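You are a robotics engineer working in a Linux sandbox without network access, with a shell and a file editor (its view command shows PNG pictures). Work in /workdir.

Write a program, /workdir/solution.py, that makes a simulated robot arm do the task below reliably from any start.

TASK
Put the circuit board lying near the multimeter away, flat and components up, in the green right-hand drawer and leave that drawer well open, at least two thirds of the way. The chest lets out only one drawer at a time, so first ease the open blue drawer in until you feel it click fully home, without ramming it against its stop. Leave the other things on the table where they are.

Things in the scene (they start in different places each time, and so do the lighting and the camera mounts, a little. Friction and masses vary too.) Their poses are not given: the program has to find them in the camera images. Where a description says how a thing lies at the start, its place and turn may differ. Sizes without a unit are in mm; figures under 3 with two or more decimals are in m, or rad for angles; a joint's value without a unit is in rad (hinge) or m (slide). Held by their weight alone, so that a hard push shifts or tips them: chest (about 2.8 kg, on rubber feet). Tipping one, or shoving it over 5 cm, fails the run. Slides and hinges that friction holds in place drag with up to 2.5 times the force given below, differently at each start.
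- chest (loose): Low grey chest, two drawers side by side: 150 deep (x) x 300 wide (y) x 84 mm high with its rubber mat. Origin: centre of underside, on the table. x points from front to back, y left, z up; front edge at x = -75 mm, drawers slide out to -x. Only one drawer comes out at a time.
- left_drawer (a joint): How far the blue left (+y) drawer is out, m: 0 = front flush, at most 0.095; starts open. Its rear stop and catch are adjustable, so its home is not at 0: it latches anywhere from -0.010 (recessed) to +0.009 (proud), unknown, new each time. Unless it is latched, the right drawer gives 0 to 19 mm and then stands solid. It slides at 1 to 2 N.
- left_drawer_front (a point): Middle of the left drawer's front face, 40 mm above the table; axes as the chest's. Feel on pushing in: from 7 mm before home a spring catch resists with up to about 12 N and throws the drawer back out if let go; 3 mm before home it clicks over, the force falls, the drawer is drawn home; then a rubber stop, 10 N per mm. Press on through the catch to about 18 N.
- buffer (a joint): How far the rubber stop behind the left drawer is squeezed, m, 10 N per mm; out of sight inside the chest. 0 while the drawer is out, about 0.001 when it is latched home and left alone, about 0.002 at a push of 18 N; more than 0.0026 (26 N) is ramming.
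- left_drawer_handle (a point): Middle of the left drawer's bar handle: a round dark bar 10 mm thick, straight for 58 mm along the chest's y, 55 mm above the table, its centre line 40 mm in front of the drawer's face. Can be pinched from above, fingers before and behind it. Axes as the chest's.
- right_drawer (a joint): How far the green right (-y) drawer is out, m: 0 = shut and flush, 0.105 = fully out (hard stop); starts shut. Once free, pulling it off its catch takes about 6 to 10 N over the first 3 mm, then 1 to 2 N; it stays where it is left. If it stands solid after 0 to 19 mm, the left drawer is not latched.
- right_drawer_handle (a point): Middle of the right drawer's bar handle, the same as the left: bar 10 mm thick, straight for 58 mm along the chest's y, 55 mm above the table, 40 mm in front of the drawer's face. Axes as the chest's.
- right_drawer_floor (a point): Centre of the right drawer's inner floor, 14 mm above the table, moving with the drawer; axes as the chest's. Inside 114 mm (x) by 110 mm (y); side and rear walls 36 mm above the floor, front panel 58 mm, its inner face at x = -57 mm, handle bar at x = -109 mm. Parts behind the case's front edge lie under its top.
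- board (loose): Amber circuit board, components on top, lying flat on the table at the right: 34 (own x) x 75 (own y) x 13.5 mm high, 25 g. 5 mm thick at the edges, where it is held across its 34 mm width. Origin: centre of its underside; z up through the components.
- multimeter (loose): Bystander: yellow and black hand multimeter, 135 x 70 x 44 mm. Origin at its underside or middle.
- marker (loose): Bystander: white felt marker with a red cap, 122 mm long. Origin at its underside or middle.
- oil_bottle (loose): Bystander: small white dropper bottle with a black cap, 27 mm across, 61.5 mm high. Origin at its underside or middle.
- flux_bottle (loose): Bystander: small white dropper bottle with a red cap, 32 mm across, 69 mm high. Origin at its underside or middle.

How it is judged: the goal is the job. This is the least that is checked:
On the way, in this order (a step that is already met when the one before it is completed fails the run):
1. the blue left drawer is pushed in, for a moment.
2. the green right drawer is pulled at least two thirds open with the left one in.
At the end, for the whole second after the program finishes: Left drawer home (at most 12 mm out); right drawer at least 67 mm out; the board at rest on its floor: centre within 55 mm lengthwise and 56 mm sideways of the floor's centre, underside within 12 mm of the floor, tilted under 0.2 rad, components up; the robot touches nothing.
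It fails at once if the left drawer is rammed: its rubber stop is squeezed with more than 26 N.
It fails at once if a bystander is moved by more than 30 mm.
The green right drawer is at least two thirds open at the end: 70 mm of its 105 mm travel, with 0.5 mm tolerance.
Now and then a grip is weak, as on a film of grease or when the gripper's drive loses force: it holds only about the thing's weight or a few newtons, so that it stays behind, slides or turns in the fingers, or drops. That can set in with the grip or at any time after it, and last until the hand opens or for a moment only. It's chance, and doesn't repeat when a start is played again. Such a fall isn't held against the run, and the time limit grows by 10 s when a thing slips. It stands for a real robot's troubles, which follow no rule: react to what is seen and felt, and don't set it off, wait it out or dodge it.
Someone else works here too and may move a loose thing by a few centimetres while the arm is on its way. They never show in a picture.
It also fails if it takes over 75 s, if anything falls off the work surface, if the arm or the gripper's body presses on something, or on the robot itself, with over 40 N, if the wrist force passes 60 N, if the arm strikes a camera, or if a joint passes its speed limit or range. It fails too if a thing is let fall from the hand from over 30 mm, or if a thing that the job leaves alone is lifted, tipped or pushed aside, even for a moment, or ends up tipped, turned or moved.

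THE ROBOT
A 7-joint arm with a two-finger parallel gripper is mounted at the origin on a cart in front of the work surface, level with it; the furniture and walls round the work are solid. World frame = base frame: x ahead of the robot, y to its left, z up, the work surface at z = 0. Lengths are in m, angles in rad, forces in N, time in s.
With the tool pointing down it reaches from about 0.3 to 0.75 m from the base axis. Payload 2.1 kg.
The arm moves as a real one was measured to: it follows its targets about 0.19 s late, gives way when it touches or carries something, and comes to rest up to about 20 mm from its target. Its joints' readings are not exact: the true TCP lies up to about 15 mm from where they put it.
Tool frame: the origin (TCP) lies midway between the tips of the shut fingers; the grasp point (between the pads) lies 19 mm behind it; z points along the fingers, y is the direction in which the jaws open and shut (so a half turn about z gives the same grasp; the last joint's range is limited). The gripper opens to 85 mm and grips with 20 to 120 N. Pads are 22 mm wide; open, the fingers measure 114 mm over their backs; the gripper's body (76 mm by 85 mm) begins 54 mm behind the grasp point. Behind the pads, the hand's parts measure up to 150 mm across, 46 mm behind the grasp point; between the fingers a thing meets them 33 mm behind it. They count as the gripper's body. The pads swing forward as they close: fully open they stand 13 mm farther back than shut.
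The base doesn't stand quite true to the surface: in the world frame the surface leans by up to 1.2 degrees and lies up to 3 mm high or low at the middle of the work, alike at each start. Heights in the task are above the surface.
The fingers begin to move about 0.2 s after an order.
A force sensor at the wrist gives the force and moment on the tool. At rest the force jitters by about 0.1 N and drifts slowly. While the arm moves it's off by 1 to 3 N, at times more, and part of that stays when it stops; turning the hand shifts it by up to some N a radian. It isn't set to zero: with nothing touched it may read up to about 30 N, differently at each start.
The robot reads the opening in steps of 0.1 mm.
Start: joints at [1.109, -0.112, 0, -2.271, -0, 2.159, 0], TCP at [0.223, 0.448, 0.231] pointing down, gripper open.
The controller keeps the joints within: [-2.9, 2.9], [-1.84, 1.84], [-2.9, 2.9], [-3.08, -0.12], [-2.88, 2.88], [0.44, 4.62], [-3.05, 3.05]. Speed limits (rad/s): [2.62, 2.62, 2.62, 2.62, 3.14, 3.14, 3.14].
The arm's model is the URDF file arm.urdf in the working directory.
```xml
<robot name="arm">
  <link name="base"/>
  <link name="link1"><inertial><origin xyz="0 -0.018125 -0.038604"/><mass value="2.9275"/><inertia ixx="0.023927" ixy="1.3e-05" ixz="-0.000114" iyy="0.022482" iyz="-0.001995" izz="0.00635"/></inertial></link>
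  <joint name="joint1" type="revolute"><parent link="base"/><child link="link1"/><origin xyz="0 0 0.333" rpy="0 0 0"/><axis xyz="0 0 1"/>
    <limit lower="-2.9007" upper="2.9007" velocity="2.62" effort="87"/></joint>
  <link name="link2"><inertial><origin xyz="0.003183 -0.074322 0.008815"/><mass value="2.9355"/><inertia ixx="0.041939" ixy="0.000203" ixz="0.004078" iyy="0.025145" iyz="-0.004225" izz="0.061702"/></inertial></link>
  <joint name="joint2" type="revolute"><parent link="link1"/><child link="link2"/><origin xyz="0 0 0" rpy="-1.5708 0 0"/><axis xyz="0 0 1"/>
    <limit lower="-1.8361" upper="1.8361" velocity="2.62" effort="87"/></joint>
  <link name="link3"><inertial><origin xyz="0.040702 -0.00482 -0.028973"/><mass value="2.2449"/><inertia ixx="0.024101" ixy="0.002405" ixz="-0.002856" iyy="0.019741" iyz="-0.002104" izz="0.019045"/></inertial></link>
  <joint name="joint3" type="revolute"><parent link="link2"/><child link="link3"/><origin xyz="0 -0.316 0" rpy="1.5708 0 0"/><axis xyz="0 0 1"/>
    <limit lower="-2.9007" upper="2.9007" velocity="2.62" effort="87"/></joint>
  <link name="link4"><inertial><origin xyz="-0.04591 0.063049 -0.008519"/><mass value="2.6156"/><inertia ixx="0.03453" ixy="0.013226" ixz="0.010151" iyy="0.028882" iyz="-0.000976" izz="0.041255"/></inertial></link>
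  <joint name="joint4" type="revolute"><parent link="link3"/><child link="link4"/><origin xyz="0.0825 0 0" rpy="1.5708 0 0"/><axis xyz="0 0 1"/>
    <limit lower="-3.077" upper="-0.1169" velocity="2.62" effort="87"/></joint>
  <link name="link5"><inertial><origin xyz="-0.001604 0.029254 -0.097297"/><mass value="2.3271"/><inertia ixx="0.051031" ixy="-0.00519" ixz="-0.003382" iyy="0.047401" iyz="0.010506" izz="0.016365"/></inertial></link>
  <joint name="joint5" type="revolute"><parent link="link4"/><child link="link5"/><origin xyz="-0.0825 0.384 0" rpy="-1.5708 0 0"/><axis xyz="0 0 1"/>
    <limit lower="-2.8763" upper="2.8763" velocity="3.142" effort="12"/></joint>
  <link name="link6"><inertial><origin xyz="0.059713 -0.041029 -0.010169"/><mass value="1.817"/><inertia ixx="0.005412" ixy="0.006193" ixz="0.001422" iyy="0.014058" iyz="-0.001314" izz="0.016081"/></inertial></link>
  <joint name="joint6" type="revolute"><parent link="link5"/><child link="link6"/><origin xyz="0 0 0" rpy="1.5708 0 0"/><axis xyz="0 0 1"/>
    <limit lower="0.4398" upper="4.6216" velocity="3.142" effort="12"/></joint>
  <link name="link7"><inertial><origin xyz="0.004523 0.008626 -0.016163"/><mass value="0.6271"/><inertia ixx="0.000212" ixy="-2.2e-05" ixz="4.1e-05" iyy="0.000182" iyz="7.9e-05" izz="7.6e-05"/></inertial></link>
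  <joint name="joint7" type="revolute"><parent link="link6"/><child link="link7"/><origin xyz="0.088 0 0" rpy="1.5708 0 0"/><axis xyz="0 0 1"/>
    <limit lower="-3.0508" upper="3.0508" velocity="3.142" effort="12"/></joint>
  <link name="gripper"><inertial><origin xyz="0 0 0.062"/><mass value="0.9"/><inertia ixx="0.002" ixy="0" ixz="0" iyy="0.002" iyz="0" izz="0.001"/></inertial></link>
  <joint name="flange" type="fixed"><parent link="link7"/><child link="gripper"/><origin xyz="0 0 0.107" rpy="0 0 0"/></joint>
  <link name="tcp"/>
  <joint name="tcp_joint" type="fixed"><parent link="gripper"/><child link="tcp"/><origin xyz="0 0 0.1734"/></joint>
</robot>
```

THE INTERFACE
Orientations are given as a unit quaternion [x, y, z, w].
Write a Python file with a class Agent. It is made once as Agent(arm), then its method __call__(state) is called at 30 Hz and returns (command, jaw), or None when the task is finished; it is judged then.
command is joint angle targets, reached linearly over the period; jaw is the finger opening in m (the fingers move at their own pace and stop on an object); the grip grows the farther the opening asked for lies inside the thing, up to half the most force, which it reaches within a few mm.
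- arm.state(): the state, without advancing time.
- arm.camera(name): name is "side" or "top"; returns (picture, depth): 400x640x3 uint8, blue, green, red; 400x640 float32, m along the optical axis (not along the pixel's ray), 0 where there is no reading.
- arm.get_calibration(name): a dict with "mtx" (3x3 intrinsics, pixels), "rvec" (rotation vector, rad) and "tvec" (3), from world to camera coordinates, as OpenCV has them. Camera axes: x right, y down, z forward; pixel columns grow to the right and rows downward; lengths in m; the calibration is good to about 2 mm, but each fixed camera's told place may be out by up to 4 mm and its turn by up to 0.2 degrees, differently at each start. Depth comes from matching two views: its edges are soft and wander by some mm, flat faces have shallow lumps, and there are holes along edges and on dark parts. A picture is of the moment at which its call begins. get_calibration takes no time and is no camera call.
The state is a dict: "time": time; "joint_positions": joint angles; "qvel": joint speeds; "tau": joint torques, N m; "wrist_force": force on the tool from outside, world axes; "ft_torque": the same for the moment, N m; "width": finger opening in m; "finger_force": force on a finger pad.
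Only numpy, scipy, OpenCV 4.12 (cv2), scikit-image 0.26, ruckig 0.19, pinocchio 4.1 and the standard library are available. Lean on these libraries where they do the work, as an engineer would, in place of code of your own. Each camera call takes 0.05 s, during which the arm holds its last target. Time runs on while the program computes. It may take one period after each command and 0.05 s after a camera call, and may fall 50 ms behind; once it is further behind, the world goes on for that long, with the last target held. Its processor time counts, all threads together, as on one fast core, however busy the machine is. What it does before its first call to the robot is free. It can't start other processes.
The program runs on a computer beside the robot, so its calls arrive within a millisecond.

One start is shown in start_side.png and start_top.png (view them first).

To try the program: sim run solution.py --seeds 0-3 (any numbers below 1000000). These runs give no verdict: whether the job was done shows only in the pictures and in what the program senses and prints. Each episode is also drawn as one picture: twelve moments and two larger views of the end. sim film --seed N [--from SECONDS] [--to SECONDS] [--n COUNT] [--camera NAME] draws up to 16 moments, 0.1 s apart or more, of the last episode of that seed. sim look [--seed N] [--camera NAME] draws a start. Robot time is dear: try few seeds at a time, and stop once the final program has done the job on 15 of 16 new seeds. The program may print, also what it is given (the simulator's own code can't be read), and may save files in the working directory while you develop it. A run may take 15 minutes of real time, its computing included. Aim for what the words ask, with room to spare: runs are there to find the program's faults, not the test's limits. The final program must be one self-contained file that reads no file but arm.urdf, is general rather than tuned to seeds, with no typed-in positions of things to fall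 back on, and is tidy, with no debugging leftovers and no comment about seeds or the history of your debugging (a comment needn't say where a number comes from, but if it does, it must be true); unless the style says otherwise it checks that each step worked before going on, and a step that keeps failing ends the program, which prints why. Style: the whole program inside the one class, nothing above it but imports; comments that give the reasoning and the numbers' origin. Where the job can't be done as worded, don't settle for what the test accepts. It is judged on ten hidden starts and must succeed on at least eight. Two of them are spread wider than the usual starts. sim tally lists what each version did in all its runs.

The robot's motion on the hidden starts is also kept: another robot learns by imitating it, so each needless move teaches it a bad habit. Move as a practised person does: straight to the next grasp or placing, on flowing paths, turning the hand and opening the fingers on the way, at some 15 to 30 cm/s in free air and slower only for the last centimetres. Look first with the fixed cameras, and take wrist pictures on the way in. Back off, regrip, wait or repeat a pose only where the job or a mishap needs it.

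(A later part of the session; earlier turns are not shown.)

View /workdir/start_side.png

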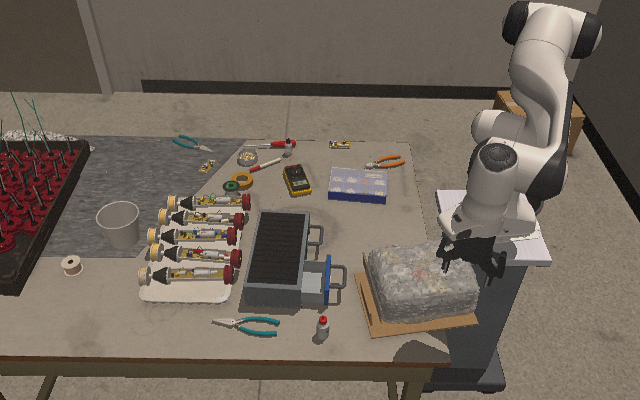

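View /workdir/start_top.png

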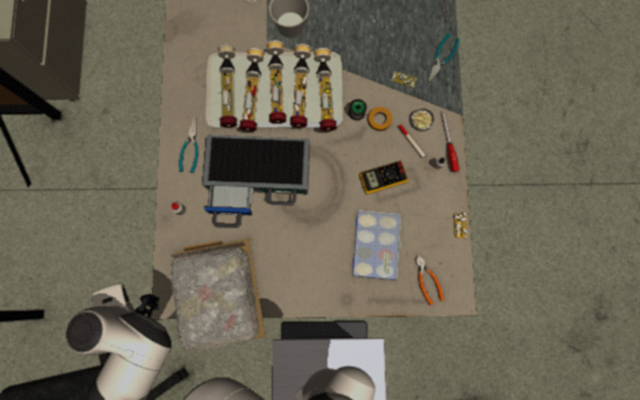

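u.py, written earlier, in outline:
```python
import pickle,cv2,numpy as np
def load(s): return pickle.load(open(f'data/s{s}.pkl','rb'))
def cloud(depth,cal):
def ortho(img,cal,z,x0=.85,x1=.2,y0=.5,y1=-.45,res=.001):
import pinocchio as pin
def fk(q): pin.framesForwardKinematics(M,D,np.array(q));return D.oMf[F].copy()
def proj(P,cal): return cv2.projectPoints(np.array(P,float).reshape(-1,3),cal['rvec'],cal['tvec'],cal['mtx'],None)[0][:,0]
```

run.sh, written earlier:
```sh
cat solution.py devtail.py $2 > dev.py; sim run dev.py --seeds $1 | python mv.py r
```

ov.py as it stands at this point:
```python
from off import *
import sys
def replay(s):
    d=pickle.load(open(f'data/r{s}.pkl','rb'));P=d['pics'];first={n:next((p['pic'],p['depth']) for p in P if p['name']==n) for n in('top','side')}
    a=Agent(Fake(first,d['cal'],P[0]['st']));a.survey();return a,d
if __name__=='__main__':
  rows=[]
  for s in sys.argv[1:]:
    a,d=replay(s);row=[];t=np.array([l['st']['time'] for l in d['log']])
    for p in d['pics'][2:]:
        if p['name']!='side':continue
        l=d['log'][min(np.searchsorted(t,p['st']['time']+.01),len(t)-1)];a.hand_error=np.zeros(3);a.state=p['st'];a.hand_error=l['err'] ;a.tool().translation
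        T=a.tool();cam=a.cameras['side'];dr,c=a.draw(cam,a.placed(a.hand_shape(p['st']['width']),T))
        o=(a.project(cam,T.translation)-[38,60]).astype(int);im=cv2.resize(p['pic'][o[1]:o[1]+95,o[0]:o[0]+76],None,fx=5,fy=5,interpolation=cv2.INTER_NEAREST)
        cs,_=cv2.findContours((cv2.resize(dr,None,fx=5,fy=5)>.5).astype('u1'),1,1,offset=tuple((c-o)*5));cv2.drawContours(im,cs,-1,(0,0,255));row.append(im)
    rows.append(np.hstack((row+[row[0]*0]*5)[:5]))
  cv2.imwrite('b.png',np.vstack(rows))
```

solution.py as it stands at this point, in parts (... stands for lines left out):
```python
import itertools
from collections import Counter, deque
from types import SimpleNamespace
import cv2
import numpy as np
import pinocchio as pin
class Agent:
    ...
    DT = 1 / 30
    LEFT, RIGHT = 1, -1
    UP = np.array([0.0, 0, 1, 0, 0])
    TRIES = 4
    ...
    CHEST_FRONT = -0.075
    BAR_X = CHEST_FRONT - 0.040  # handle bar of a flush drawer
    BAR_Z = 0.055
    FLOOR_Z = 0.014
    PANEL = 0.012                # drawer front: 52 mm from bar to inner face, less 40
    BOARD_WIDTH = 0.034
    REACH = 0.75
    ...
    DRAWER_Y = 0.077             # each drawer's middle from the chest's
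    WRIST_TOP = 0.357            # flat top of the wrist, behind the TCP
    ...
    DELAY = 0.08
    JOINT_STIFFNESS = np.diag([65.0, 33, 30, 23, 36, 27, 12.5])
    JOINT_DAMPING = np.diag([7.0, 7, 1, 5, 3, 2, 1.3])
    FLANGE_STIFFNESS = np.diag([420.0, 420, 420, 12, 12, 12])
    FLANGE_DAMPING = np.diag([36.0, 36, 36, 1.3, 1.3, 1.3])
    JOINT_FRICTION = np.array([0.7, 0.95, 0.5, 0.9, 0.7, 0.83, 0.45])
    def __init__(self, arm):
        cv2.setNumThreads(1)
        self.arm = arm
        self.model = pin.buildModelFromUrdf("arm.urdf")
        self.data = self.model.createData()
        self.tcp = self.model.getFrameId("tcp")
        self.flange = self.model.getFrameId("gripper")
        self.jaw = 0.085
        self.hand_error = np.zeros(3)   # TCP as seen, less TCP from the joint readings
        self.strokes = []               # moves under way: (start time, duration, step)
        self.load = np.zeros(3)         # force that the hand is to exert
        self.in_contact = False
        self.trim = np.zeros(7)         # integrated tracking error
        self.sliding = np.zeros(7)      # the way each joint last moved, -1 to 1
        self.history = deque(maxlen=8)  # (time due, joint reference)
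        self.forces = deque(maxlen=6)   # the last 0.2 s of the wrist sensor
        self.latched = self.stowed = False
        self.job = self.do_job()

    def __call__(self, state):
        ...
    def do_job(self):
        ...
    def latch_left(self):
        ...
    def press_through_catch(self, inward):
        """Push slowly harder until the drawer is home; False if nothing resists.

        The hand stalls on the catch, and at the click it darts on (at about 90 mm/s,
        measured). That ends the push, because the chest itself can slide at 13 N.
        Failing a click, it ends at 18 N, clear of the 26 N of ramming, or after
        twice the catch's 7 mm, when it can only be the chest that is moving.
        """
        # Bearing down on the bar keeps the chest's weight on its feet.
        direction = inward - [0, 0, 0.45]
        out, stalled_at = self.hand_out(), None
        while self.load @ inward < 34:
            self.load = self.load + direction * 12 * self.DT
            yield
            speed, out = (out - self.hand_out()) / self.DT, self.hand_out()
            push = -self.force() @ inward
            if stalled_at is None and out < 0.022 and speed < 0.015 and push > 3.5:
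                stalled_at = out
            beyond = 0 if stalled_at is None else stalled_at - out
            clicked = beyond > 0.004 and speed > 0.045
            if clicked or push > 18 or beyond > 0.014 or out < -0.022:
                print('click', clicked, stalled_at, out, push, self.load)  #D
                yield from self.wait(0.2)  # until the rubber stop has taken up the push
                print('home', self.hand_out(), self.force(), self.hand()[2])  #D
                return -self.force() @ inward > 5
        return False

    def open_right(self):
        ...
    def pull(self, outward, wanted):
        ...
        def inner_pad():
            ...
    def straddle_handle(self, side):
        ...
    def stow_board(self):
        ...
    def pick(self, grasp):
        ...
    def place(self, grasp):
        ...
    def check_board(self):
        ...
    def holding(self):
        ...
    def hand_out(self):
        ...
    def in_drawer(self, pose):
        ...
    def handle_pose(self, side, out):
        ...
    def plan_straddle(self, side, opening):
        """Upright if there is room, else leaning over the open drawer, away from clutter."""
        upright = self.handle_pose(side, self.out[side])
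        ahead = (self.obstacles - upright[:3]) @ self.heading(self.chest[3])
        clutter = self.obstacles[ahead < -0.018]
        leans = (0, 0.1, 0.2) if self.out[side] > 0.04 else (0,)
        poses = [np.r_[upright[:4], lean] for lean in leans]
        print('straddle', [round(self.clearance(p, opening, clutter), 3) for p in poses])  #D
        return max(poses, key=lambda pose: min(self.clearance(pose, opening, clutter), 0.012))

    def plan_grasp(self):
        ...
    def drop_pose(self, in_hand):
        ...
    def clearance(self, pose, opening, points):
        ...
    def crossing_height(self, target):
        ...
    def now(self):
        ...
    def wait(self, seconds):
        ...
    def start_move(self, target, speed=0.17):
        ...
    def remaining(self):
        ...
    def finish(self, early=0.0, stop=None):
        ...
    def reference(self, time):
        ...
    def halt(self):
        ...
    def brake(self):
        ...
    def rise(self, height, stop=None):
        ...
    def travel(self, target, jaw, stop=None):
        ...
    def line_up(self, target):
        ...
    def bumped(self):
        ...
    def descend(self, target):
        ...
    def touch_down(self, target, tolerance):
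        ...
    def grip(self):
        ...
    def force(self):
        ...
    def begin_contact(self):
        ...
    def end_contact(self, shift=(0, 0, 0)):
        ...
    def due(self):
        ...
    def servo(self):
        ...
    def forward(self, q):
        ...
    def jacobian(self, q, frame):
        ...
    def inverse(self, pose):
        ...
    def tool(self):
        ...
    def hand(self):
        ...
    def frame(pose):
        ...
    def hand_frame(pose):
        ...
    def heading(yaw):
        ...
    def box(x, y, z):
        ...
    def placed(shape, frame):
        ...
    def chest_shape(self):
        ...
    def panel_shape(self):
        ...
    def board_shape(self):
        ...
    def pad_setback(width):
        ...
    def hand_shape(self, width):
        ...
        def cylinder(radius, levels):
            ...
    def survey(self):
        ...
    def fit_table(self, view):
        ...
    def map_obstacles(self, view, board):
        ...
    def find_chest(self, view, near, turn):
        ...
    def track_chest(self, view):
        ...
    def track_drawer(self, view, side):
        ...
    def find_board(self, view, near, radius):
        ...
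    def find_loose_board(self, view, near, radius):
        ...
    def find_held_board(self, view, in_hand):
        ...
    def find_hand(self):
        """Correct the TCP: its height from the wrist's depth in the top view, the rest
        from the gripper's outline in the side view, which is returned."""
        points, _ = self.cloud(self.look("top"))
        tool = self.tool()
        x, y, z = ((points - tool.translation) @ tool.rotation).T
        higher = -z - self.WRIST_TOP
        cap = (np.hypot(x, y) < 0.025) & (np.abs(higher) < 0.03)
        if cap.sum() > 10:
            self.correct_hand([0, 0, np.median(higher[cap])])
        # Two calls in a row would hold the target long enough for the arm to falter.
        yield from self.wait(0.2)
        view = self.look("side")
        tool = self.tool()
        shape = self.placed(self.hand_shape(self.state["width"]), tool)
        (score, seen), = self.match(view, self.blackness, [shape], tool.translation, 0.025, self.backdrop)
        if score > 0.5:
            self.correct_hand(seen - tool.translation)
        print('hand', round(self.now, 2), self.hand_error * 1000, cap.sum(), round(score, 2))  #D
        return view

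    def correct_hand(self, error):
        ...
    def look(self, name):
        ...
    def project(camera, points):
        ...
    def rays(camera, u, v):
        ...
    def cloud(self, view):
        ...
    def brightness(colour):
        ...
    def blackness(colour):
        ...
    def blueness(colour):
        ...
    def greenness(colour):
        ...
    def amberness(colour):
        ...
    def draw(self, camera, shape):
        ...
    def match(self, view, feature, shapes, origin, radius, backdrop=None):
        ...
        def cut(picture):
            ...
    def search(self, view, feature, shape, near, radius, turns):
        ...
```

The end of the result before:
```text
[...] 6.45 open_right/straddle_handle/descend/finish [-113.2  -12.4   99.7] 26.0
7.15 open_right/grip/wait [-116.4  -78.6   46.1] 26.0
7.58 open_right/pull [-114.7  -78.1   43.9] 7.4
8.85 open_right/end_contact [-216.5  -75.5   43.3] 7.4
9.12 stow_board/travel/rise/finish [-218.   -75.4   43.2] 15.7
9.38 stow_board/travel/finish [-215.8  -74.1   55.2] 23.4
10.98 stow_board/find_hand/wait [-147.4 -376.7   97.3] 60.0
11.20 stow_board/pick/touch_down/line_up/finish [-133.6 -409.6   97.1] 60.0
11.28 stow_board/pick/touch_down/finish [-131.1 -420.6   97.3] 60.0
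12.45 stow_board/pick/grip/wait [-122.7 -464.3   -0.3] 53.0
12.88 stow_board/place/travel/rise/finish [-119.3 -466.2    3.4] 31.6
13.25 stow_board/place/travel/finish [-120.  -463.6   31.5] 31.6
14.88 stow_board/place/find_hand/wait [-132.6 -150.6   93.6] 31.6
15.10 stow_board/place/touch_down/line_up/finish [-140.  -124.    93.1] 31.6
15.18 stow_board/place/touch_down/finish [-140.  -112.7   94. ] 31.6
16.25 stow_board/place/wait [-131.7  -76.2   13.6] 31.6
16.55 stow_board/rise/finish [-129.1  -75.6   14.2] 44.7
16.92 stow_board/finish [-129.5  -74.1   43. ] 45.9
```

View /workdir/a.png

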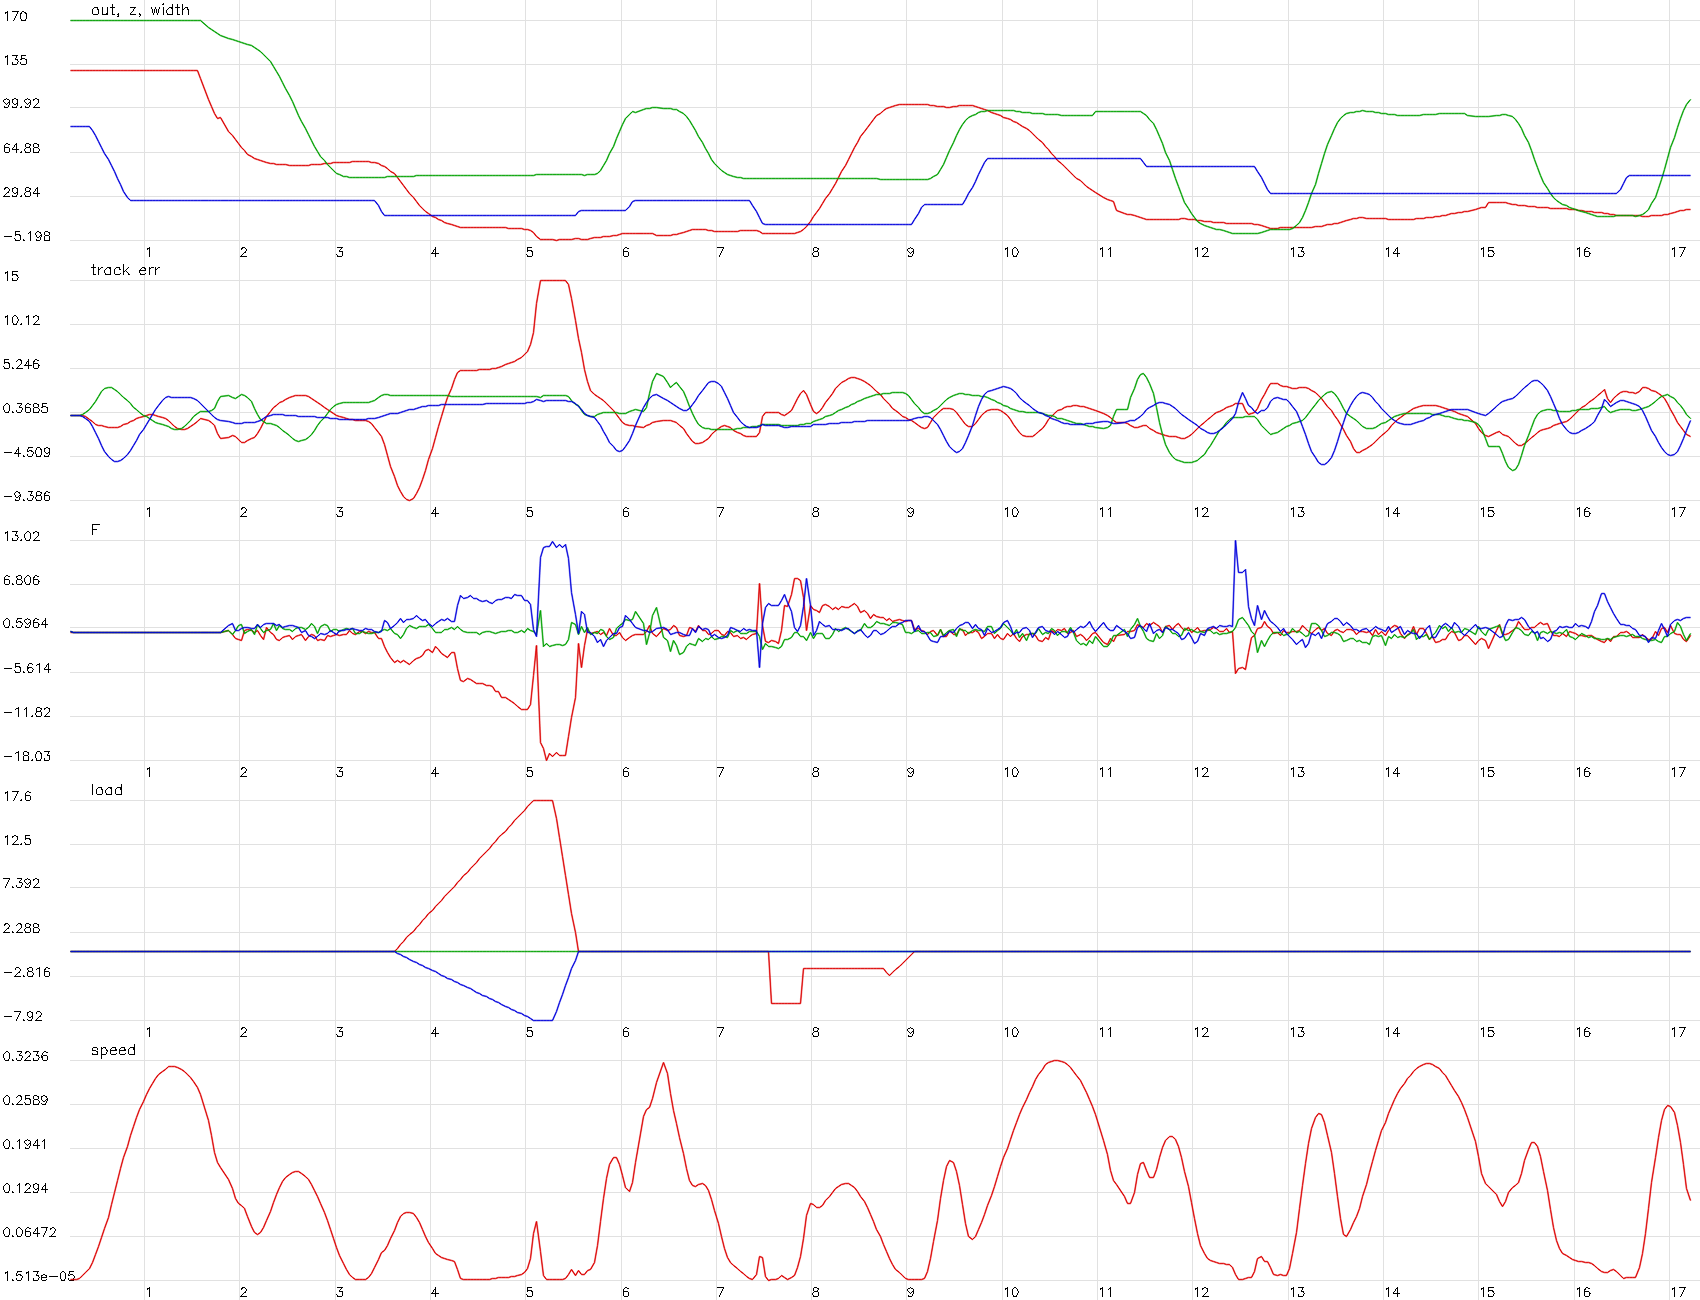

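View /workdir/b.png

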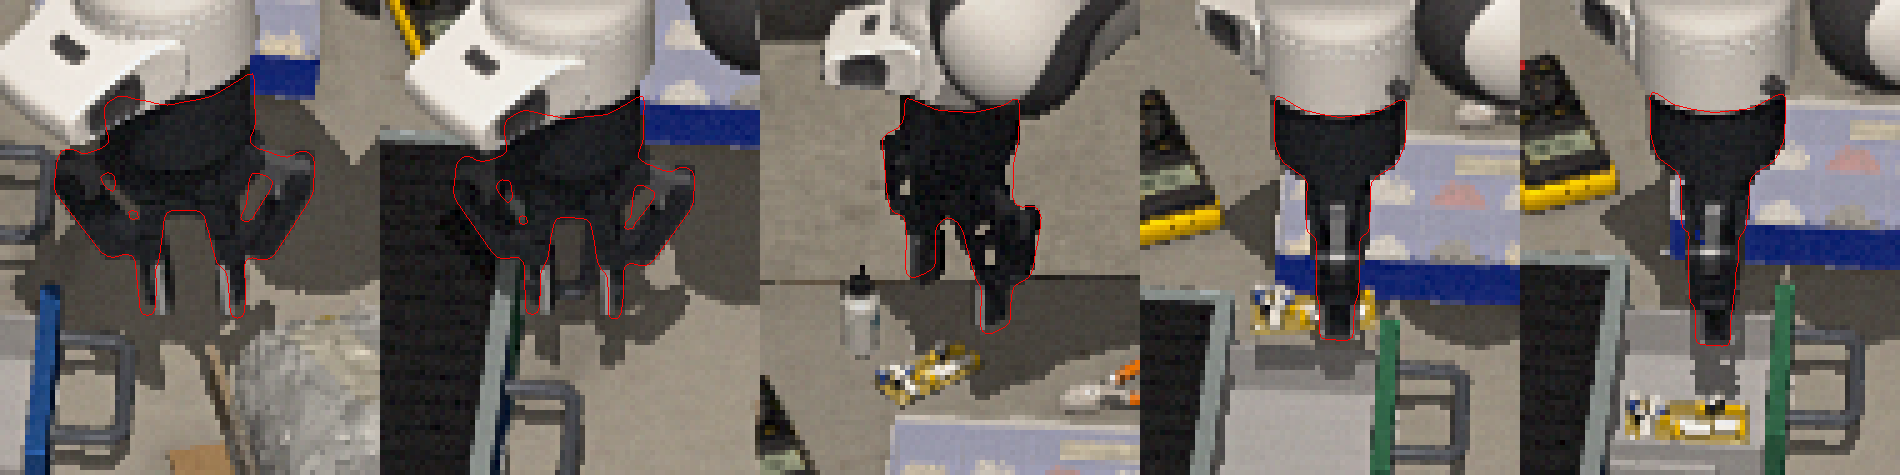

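```bash
cd /workdir; python - <<'E'
s=open('solution.py').read()
s=s.replace("inward - [0, 0, 0.45]","inward - [0, 0, 0.3]")
s=s.replace("            self.load = self.load + direction * 12 * self.DT\n","            self.load = self.load + direction * (12 if stalled_at is None else 9) * self.DT\n")
s=s.replace("""                yield from self.wait(0.2)  # until the rubber stop has taken up the push
""","""                self.load = 0.75 * self.load
                yield from self.wait(0.15)  # until the rubber stop has taken up the push
""")
s=s.replace("""            self.correct_hand([0, 0, np.median(higher[cap])])
""","""            # This error changes less from place to place than depth's lumps do: average.
            self.height_errors.append(self.hand_error[2] + np.median(higher[cap]))
            self.correct_hand([0, 0, np.mean(self.height_errors) - self.hand_error[2]])
""")
s=s.replace("""        self.strokes = []               #""","""        self.height_errors = []         # its z as measured at each look
        self.strokes = []               #""")
s=s.replace("cap.sum(), round(score, 2))","round(self.height_errors[-1] * 1000, 1), round(score, 2))")
s=s.replace("        print('straddle', [round(self.clearance(p, opening, clutter), 3) for p in poses])  #D","        if side > 0: print('straddle', np.array([self.clearance(p, opening, clutter) for p in poses]))  #D")
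open('solution.py','w').write(s)
E
cat > sm.py <<'E'
from u import *
import sys
pan=[]
for s in sys.argv[1:]:
    d=pickle.load(open(f'data/r{s}.pkl','rb'));L=d['log'];R=pin.rpy.rpyToMatrix(0,0,d['chest'][3])
    t=np.array([l['st']['time'] for l in L]);F_=np.array([l['st']['wrist_force']-l['zero'] for l in L])@R
    pan.append((f'{s} F xyz, width/4, finger/4',t,np.c_[F_,[[l['st']['width']*250,l['st']['finger_force']/4] for l in L]]))
plot(pan,H=min(260,1500//len(pan)))
E
sh run.sh 6,8,12,17; python sm.py 6 8 12 17; python ov.py 6 8 12 17 >/dev/null
```

View /workdir/a.png

View /workdir/b.png

```text
seed 6: ran (19.02 s, 0.11 s of it while the program computed)
  peaks (forces smoothed over 0.04 s; joint_speed as a share of its limit): {'wrist_N': 11.59, 'joint_speed': 0.59}
  printed:
    chest [ 0.6378  0.1774  0.     -0.01  ] [ 0.      0.0064  0.     -0.02  ] 0.9316663230594453 0.8983955640512712
    drawer 1 None 0.0723 0.0776 0.94
    board [ 0.6599 -0.1525  0.      0.9672] 0.8039239447815905
    straddle [-0.0104 -0.0024  0.0051]
    hand 1.59 [-7.0384  1.4666 -3.5613] -3.6 0.88
    track [0.2746 0.3831 0.     0.    ] 0.8958960244683515
    drawer 1 0.07227194008940589 0.0723 0.0776 0.94
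    straddle [-0.0104 -0.0024  0.0051]
    click True -0.005393193880647462 -0.010684728323672552 3.198680899977704 [21.2957 -0.426  -6.39  ]
    home -0.016756227708847285 [-7.5816  0.3486  3.9432] 0.04832658346643014
    hand 6.89 [-6.2994  2.6258 -3.1844] -2.8 0.76
    track [3.2833 0.3643 0.     0.    ] 0.7921342440901337
    grasp (0.012999999999999998, array([ 0.6599, -0.1525,  0.    ,  0.9672,  0.    ]), 0.06)
    hand 11.82 [-3.8     7.2026 -3.4027] -3.8 0.8
    drawer -1 0.10130768297817674 0.1033 -0.0749 0.9
    relook [ 0.6599 -0.1525  0.      0.9672] [ 0.0038 -0.0081  0.      0.2618] 0.6948579128714438
    grasp (np.float64(0.011583739106654849), array([ 0.6637, -0.1607,  0.    ,  1.229 ,  0.    ]), 0.06)
    touch 13.18 [ 0.7035  0.8927  1.0366  2.4549 -0.7372] [-6.6078  1.9742 13.7341]
    grip [ 0.0042  0.0006  0.0006  0.0019 -0.0065] 0.031920000000000004 57.57541991653852
    hand 15.39 [-3.988  -1.1073 -3.3622] -3.2 0.76
    track [2.3886 0.2105 0.     0.    ] 0.8853371640260643
    held [0. 0. 0.] [2.7    2.3303 0.    ] 0.7528454285493431
    touch 16.68 [ 2.088  -1.0529  2.9469  2.2826 -2.5249] [-0.0457  0.2339  3.2486]
    drawer -1 0.1032784298377037 0.1033 -0.0741 0.89
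    level 0.018816950166891784
    check [ 0.5215  0.1054  0.014  -0.08  ] 0.8922090638051053
    Done: the board lies in the open green drawer.
seed 8: ran (17.92 s, 0.12 s of it while the program computed)
  peaks (forces smoothed over 0.04 s; joint_speed as a share of its limit): {'wrist_N': 11.67, 'joint_speed': 0.36}
  printed:
    chest [0.6417 0.0757 0.     0.06  ] [ 0.0011 -0.0049  0.      0.01  ] 0.903395972116081 0.8697415272381069
    drawer 1 None 0.0529 0.0742 0.86
    board [ 0.5865 -0.3456  0.      1.269 ] 0.8745673719960346
    straddle [0.0577 0.0666 0.07  ]
    hand 2.17 [-10.732    1.4586  -2.349 ] -2.3 0.89
    track [ 0.2215 -0.0411  0.      0.    ] 0.8717914230936921
    drawer 1 0.052900617978819994 0.0523 0.075 0.88
    straddle [0.0577 0.0666 0.07  ]
    click False 0.0013129401441654004 -0.012955904968741314 10.151119174095449 [25.3464  1.6498 -7.62  ]
    home -0.014646680542884871 [-7.9803  0.8908  0.62  ] 0.04620530999839211
    hand 7.67 [-9.5158  4.5668 -1.3593] -0.4 0.74
    track [12.8865 -0.9688  0.      0.    ] 0.7330386943661545
    hand 11.1 [-9.1022  1.9222 -0.7401] 0.5 0.69
    track [-63.3247  -9.4757   0.       0.    ] 0.5955071909307574
    hand 13.3 [-8.6258  1.5544 -0.4954] 0.2 0.82
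    track [ 0.3086 -0.5493  0.      0.    ] 0.8592256178061098
    hand 15.2 [-8.6612  1.6223 -0.5   ] -0.5 0.82
    track [ 0.3035 -0.5354  0.      0.    ] 0.8589638275125971
    Giving up: the green drawer does not open far enough in 4 tries.
seed 12: ran (20.35 s, 0.17 s of it while the program computed)
  peaks (forces smoothed over 0.04 s; joint_speed as a share of its limit): {'wrist_N': 13.1, 'joint_speed': 0.46}
  printed:
    chest [ 0.6387  0.204   0.     -0.07  ] [0.0002 0.0017 0.     0.    ] 0.9388757897168933 0.841557536988387
    drawer 1 None 0.0814 0.0749 0.94
    board [ 0.5538 -0.2869  0.      4.2688] 0.9112056179101485
    straddle [-0.0091 -0.0013  0.0012]
    hand 1.47 [-8.0647  3.4568 -3.4604] -3.5 0.89
    track [0.4557 0.8249 0.     0.    ] 0.8551343363112734
    drawer 1 0.08140478158286489 0.0814 0.0752 0.94
    straddle [-0.0091 -0.0013  0.0012]
    click True -0.005928345501670276 -0.011698013502277477 2.9761523747419596 [21.5471 -1.5108 -6.48  ]
    home -0.016617137368729995 [-11.1904  -0.2237   5.8387] 0.04828609381435443
    hand 7.0 [-7.0382  4.8232 -2.8851] -2.3 0.75
    track [1.6792 0.7772 0.     0.    ] 0.7420082861845245
    grasp (0.012999999999999998, array([ 0.5538, -0.2869,  0.    ,  1.1272,  0.    ]), 0.06)
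    hand 12.4 [ 0.801  12.4772 -3.2296] -3.9 0.79
    drawer -1 0.10103047674237423 0.102 -0.0771 0.92
    relook [ 0.5538 -0.2869  0.      4.2688] [ 0.0024 -0.0027  0.      0.    ] 0.8219766432204219
    grasp (0.012999999999999998, array([ 0.5562, -0.2897,  0.    ,  1.1272,  0.    ]), 0.06)
    touch 13.78 [ 0.6716  0.3377  0.1332  0.6156 -0.8102] [-7.1431  2.9036 13.2091]
    grip [ 0.0041 -0.0008 -0.0002  0.0007 -0.0058] 0.031578 60.153445940231904
    hand 16.73 [-4.9091  0.4387 -3.6865] -5.1 0.84
    track [1.5477 1.27   0.     0.    ] 0.8439780717849471
    held [0. 0. 0.] [-1.03    4.4011  0.    ] 0.8027846950508275
    touch 17.95 [ 0.7082  0.1704  0.3685 -3.6966 -0.1689] [-0.1718  0.1702  3.2364]
    drawer -1 0.10197237435444313 0.1019 -0.0775 0.92
    level 0.018705199024309678
    check [0.5175 0.1413 0.014  3.0616] 0.8356361321537317
    Done: the board lies in the open green drawer.
seed 17: ran (20.26 s, 0.11 s of it while the program computed)
  peaks (forces smoothed over 0.04 s; joint_speed as a share of its limit): {'wrist_N': 10.88, 'joint_speed': 0.35}
  printed:
    chest [0.6588 0.0944 0.     0.04  ] [0.0035 0.002  0.     0.01  ] 0.8461511503713824 0.8595358290529028
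    drawer 1 None 0.0673 0.0739 0.94
    board [ 0.4729 -0.387   0.      0.3418] 0.8861554939787023
    straddle [0.046  0.0537 0.0537]
    hand 2.06 [-12.3373   2.1857  -0.3662] -0.4 0.9
    track [0.1478 0.141  0.     0.    ] 0.8661642831546914
    drawer 1 0.06726952299520024 0.0673 0.0738 0.94
    straddle [0.046  0.0537 0.0537]
    click True 0.00044628272444170725 -0.005858354594018733 1.9535101342867838 [20.4792  0.9222 -6.15  ]
    home -0.01050288202351099 [-10.1285  -0.9665   4.4716] 0.04685639785561969
    hand 7.29 [-11.3908   2.7037  -0.707 ] -1.0 0.73
    track [ 2.1429 -0.1472  0.      0.    ] 0.7826691010471962
    grasp (0.012999999999999998, array([ 0.4729, -0.387 ,  0.    ,  0.3418,  0.    ]), 0.06)
    hand 12.39 [-3.3092  7.5202  0.1301] 1.8 0.83
    drawer -1 0.10132708677076153 0.1029 -0.0763 0.91
    relook [ 0.4729 -0.387   0.      0.3418] [-0.0002 -0.003   0.     -0.08  ] 0.861703882542748
    grasp (0.012999999999999998, array([ 0.4727, -0.3899,  0.    ,  0.2618,  0.    ]), 0.06)
    touch 13.84 [ 1.0067  0.7964 -1.4754 -4.8581 -0.5208] [-6.8916  5.453   9.7866]
    grip [ 0.0033 -0.0015 -0.0021 -0.0059 -0.0047] 0.032034 57.22263483934512
    hand 16.69 [-9.3424  0.8258  0.4329] 1.3 0.73
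    track [ 1.4728 -0.036   0.      0.    ] 0.862210831575011
    held [0. 0. 0.] [-4.8587  3.3432  0.    ] 0.5956203260018097
    touch 17.91 [ 2.3229 -0.2754 -0.7427  2.7175 -1.8302] [-0.6417 -0.0851  3.1692]
    drawer -1 0.1028600321855541 0.1027 -0.0765 0.9
    level 0.015279157625154088
    check [0.5468 0.0145 0.014  0.04  ] 0.8736014137869247
    Done: the board lies in the open green drawer.
seed 6 drawn, picture: /workdir/pics/film_30_6.png
seed 8 drawn, picture: /workdir/pics/film_30_8.png
seed 12 drawn, picture: /workdir/pics/film_30_12.png
seed 17 drawn, picture: /workdir/pics/film_30_17.png
4 run
```

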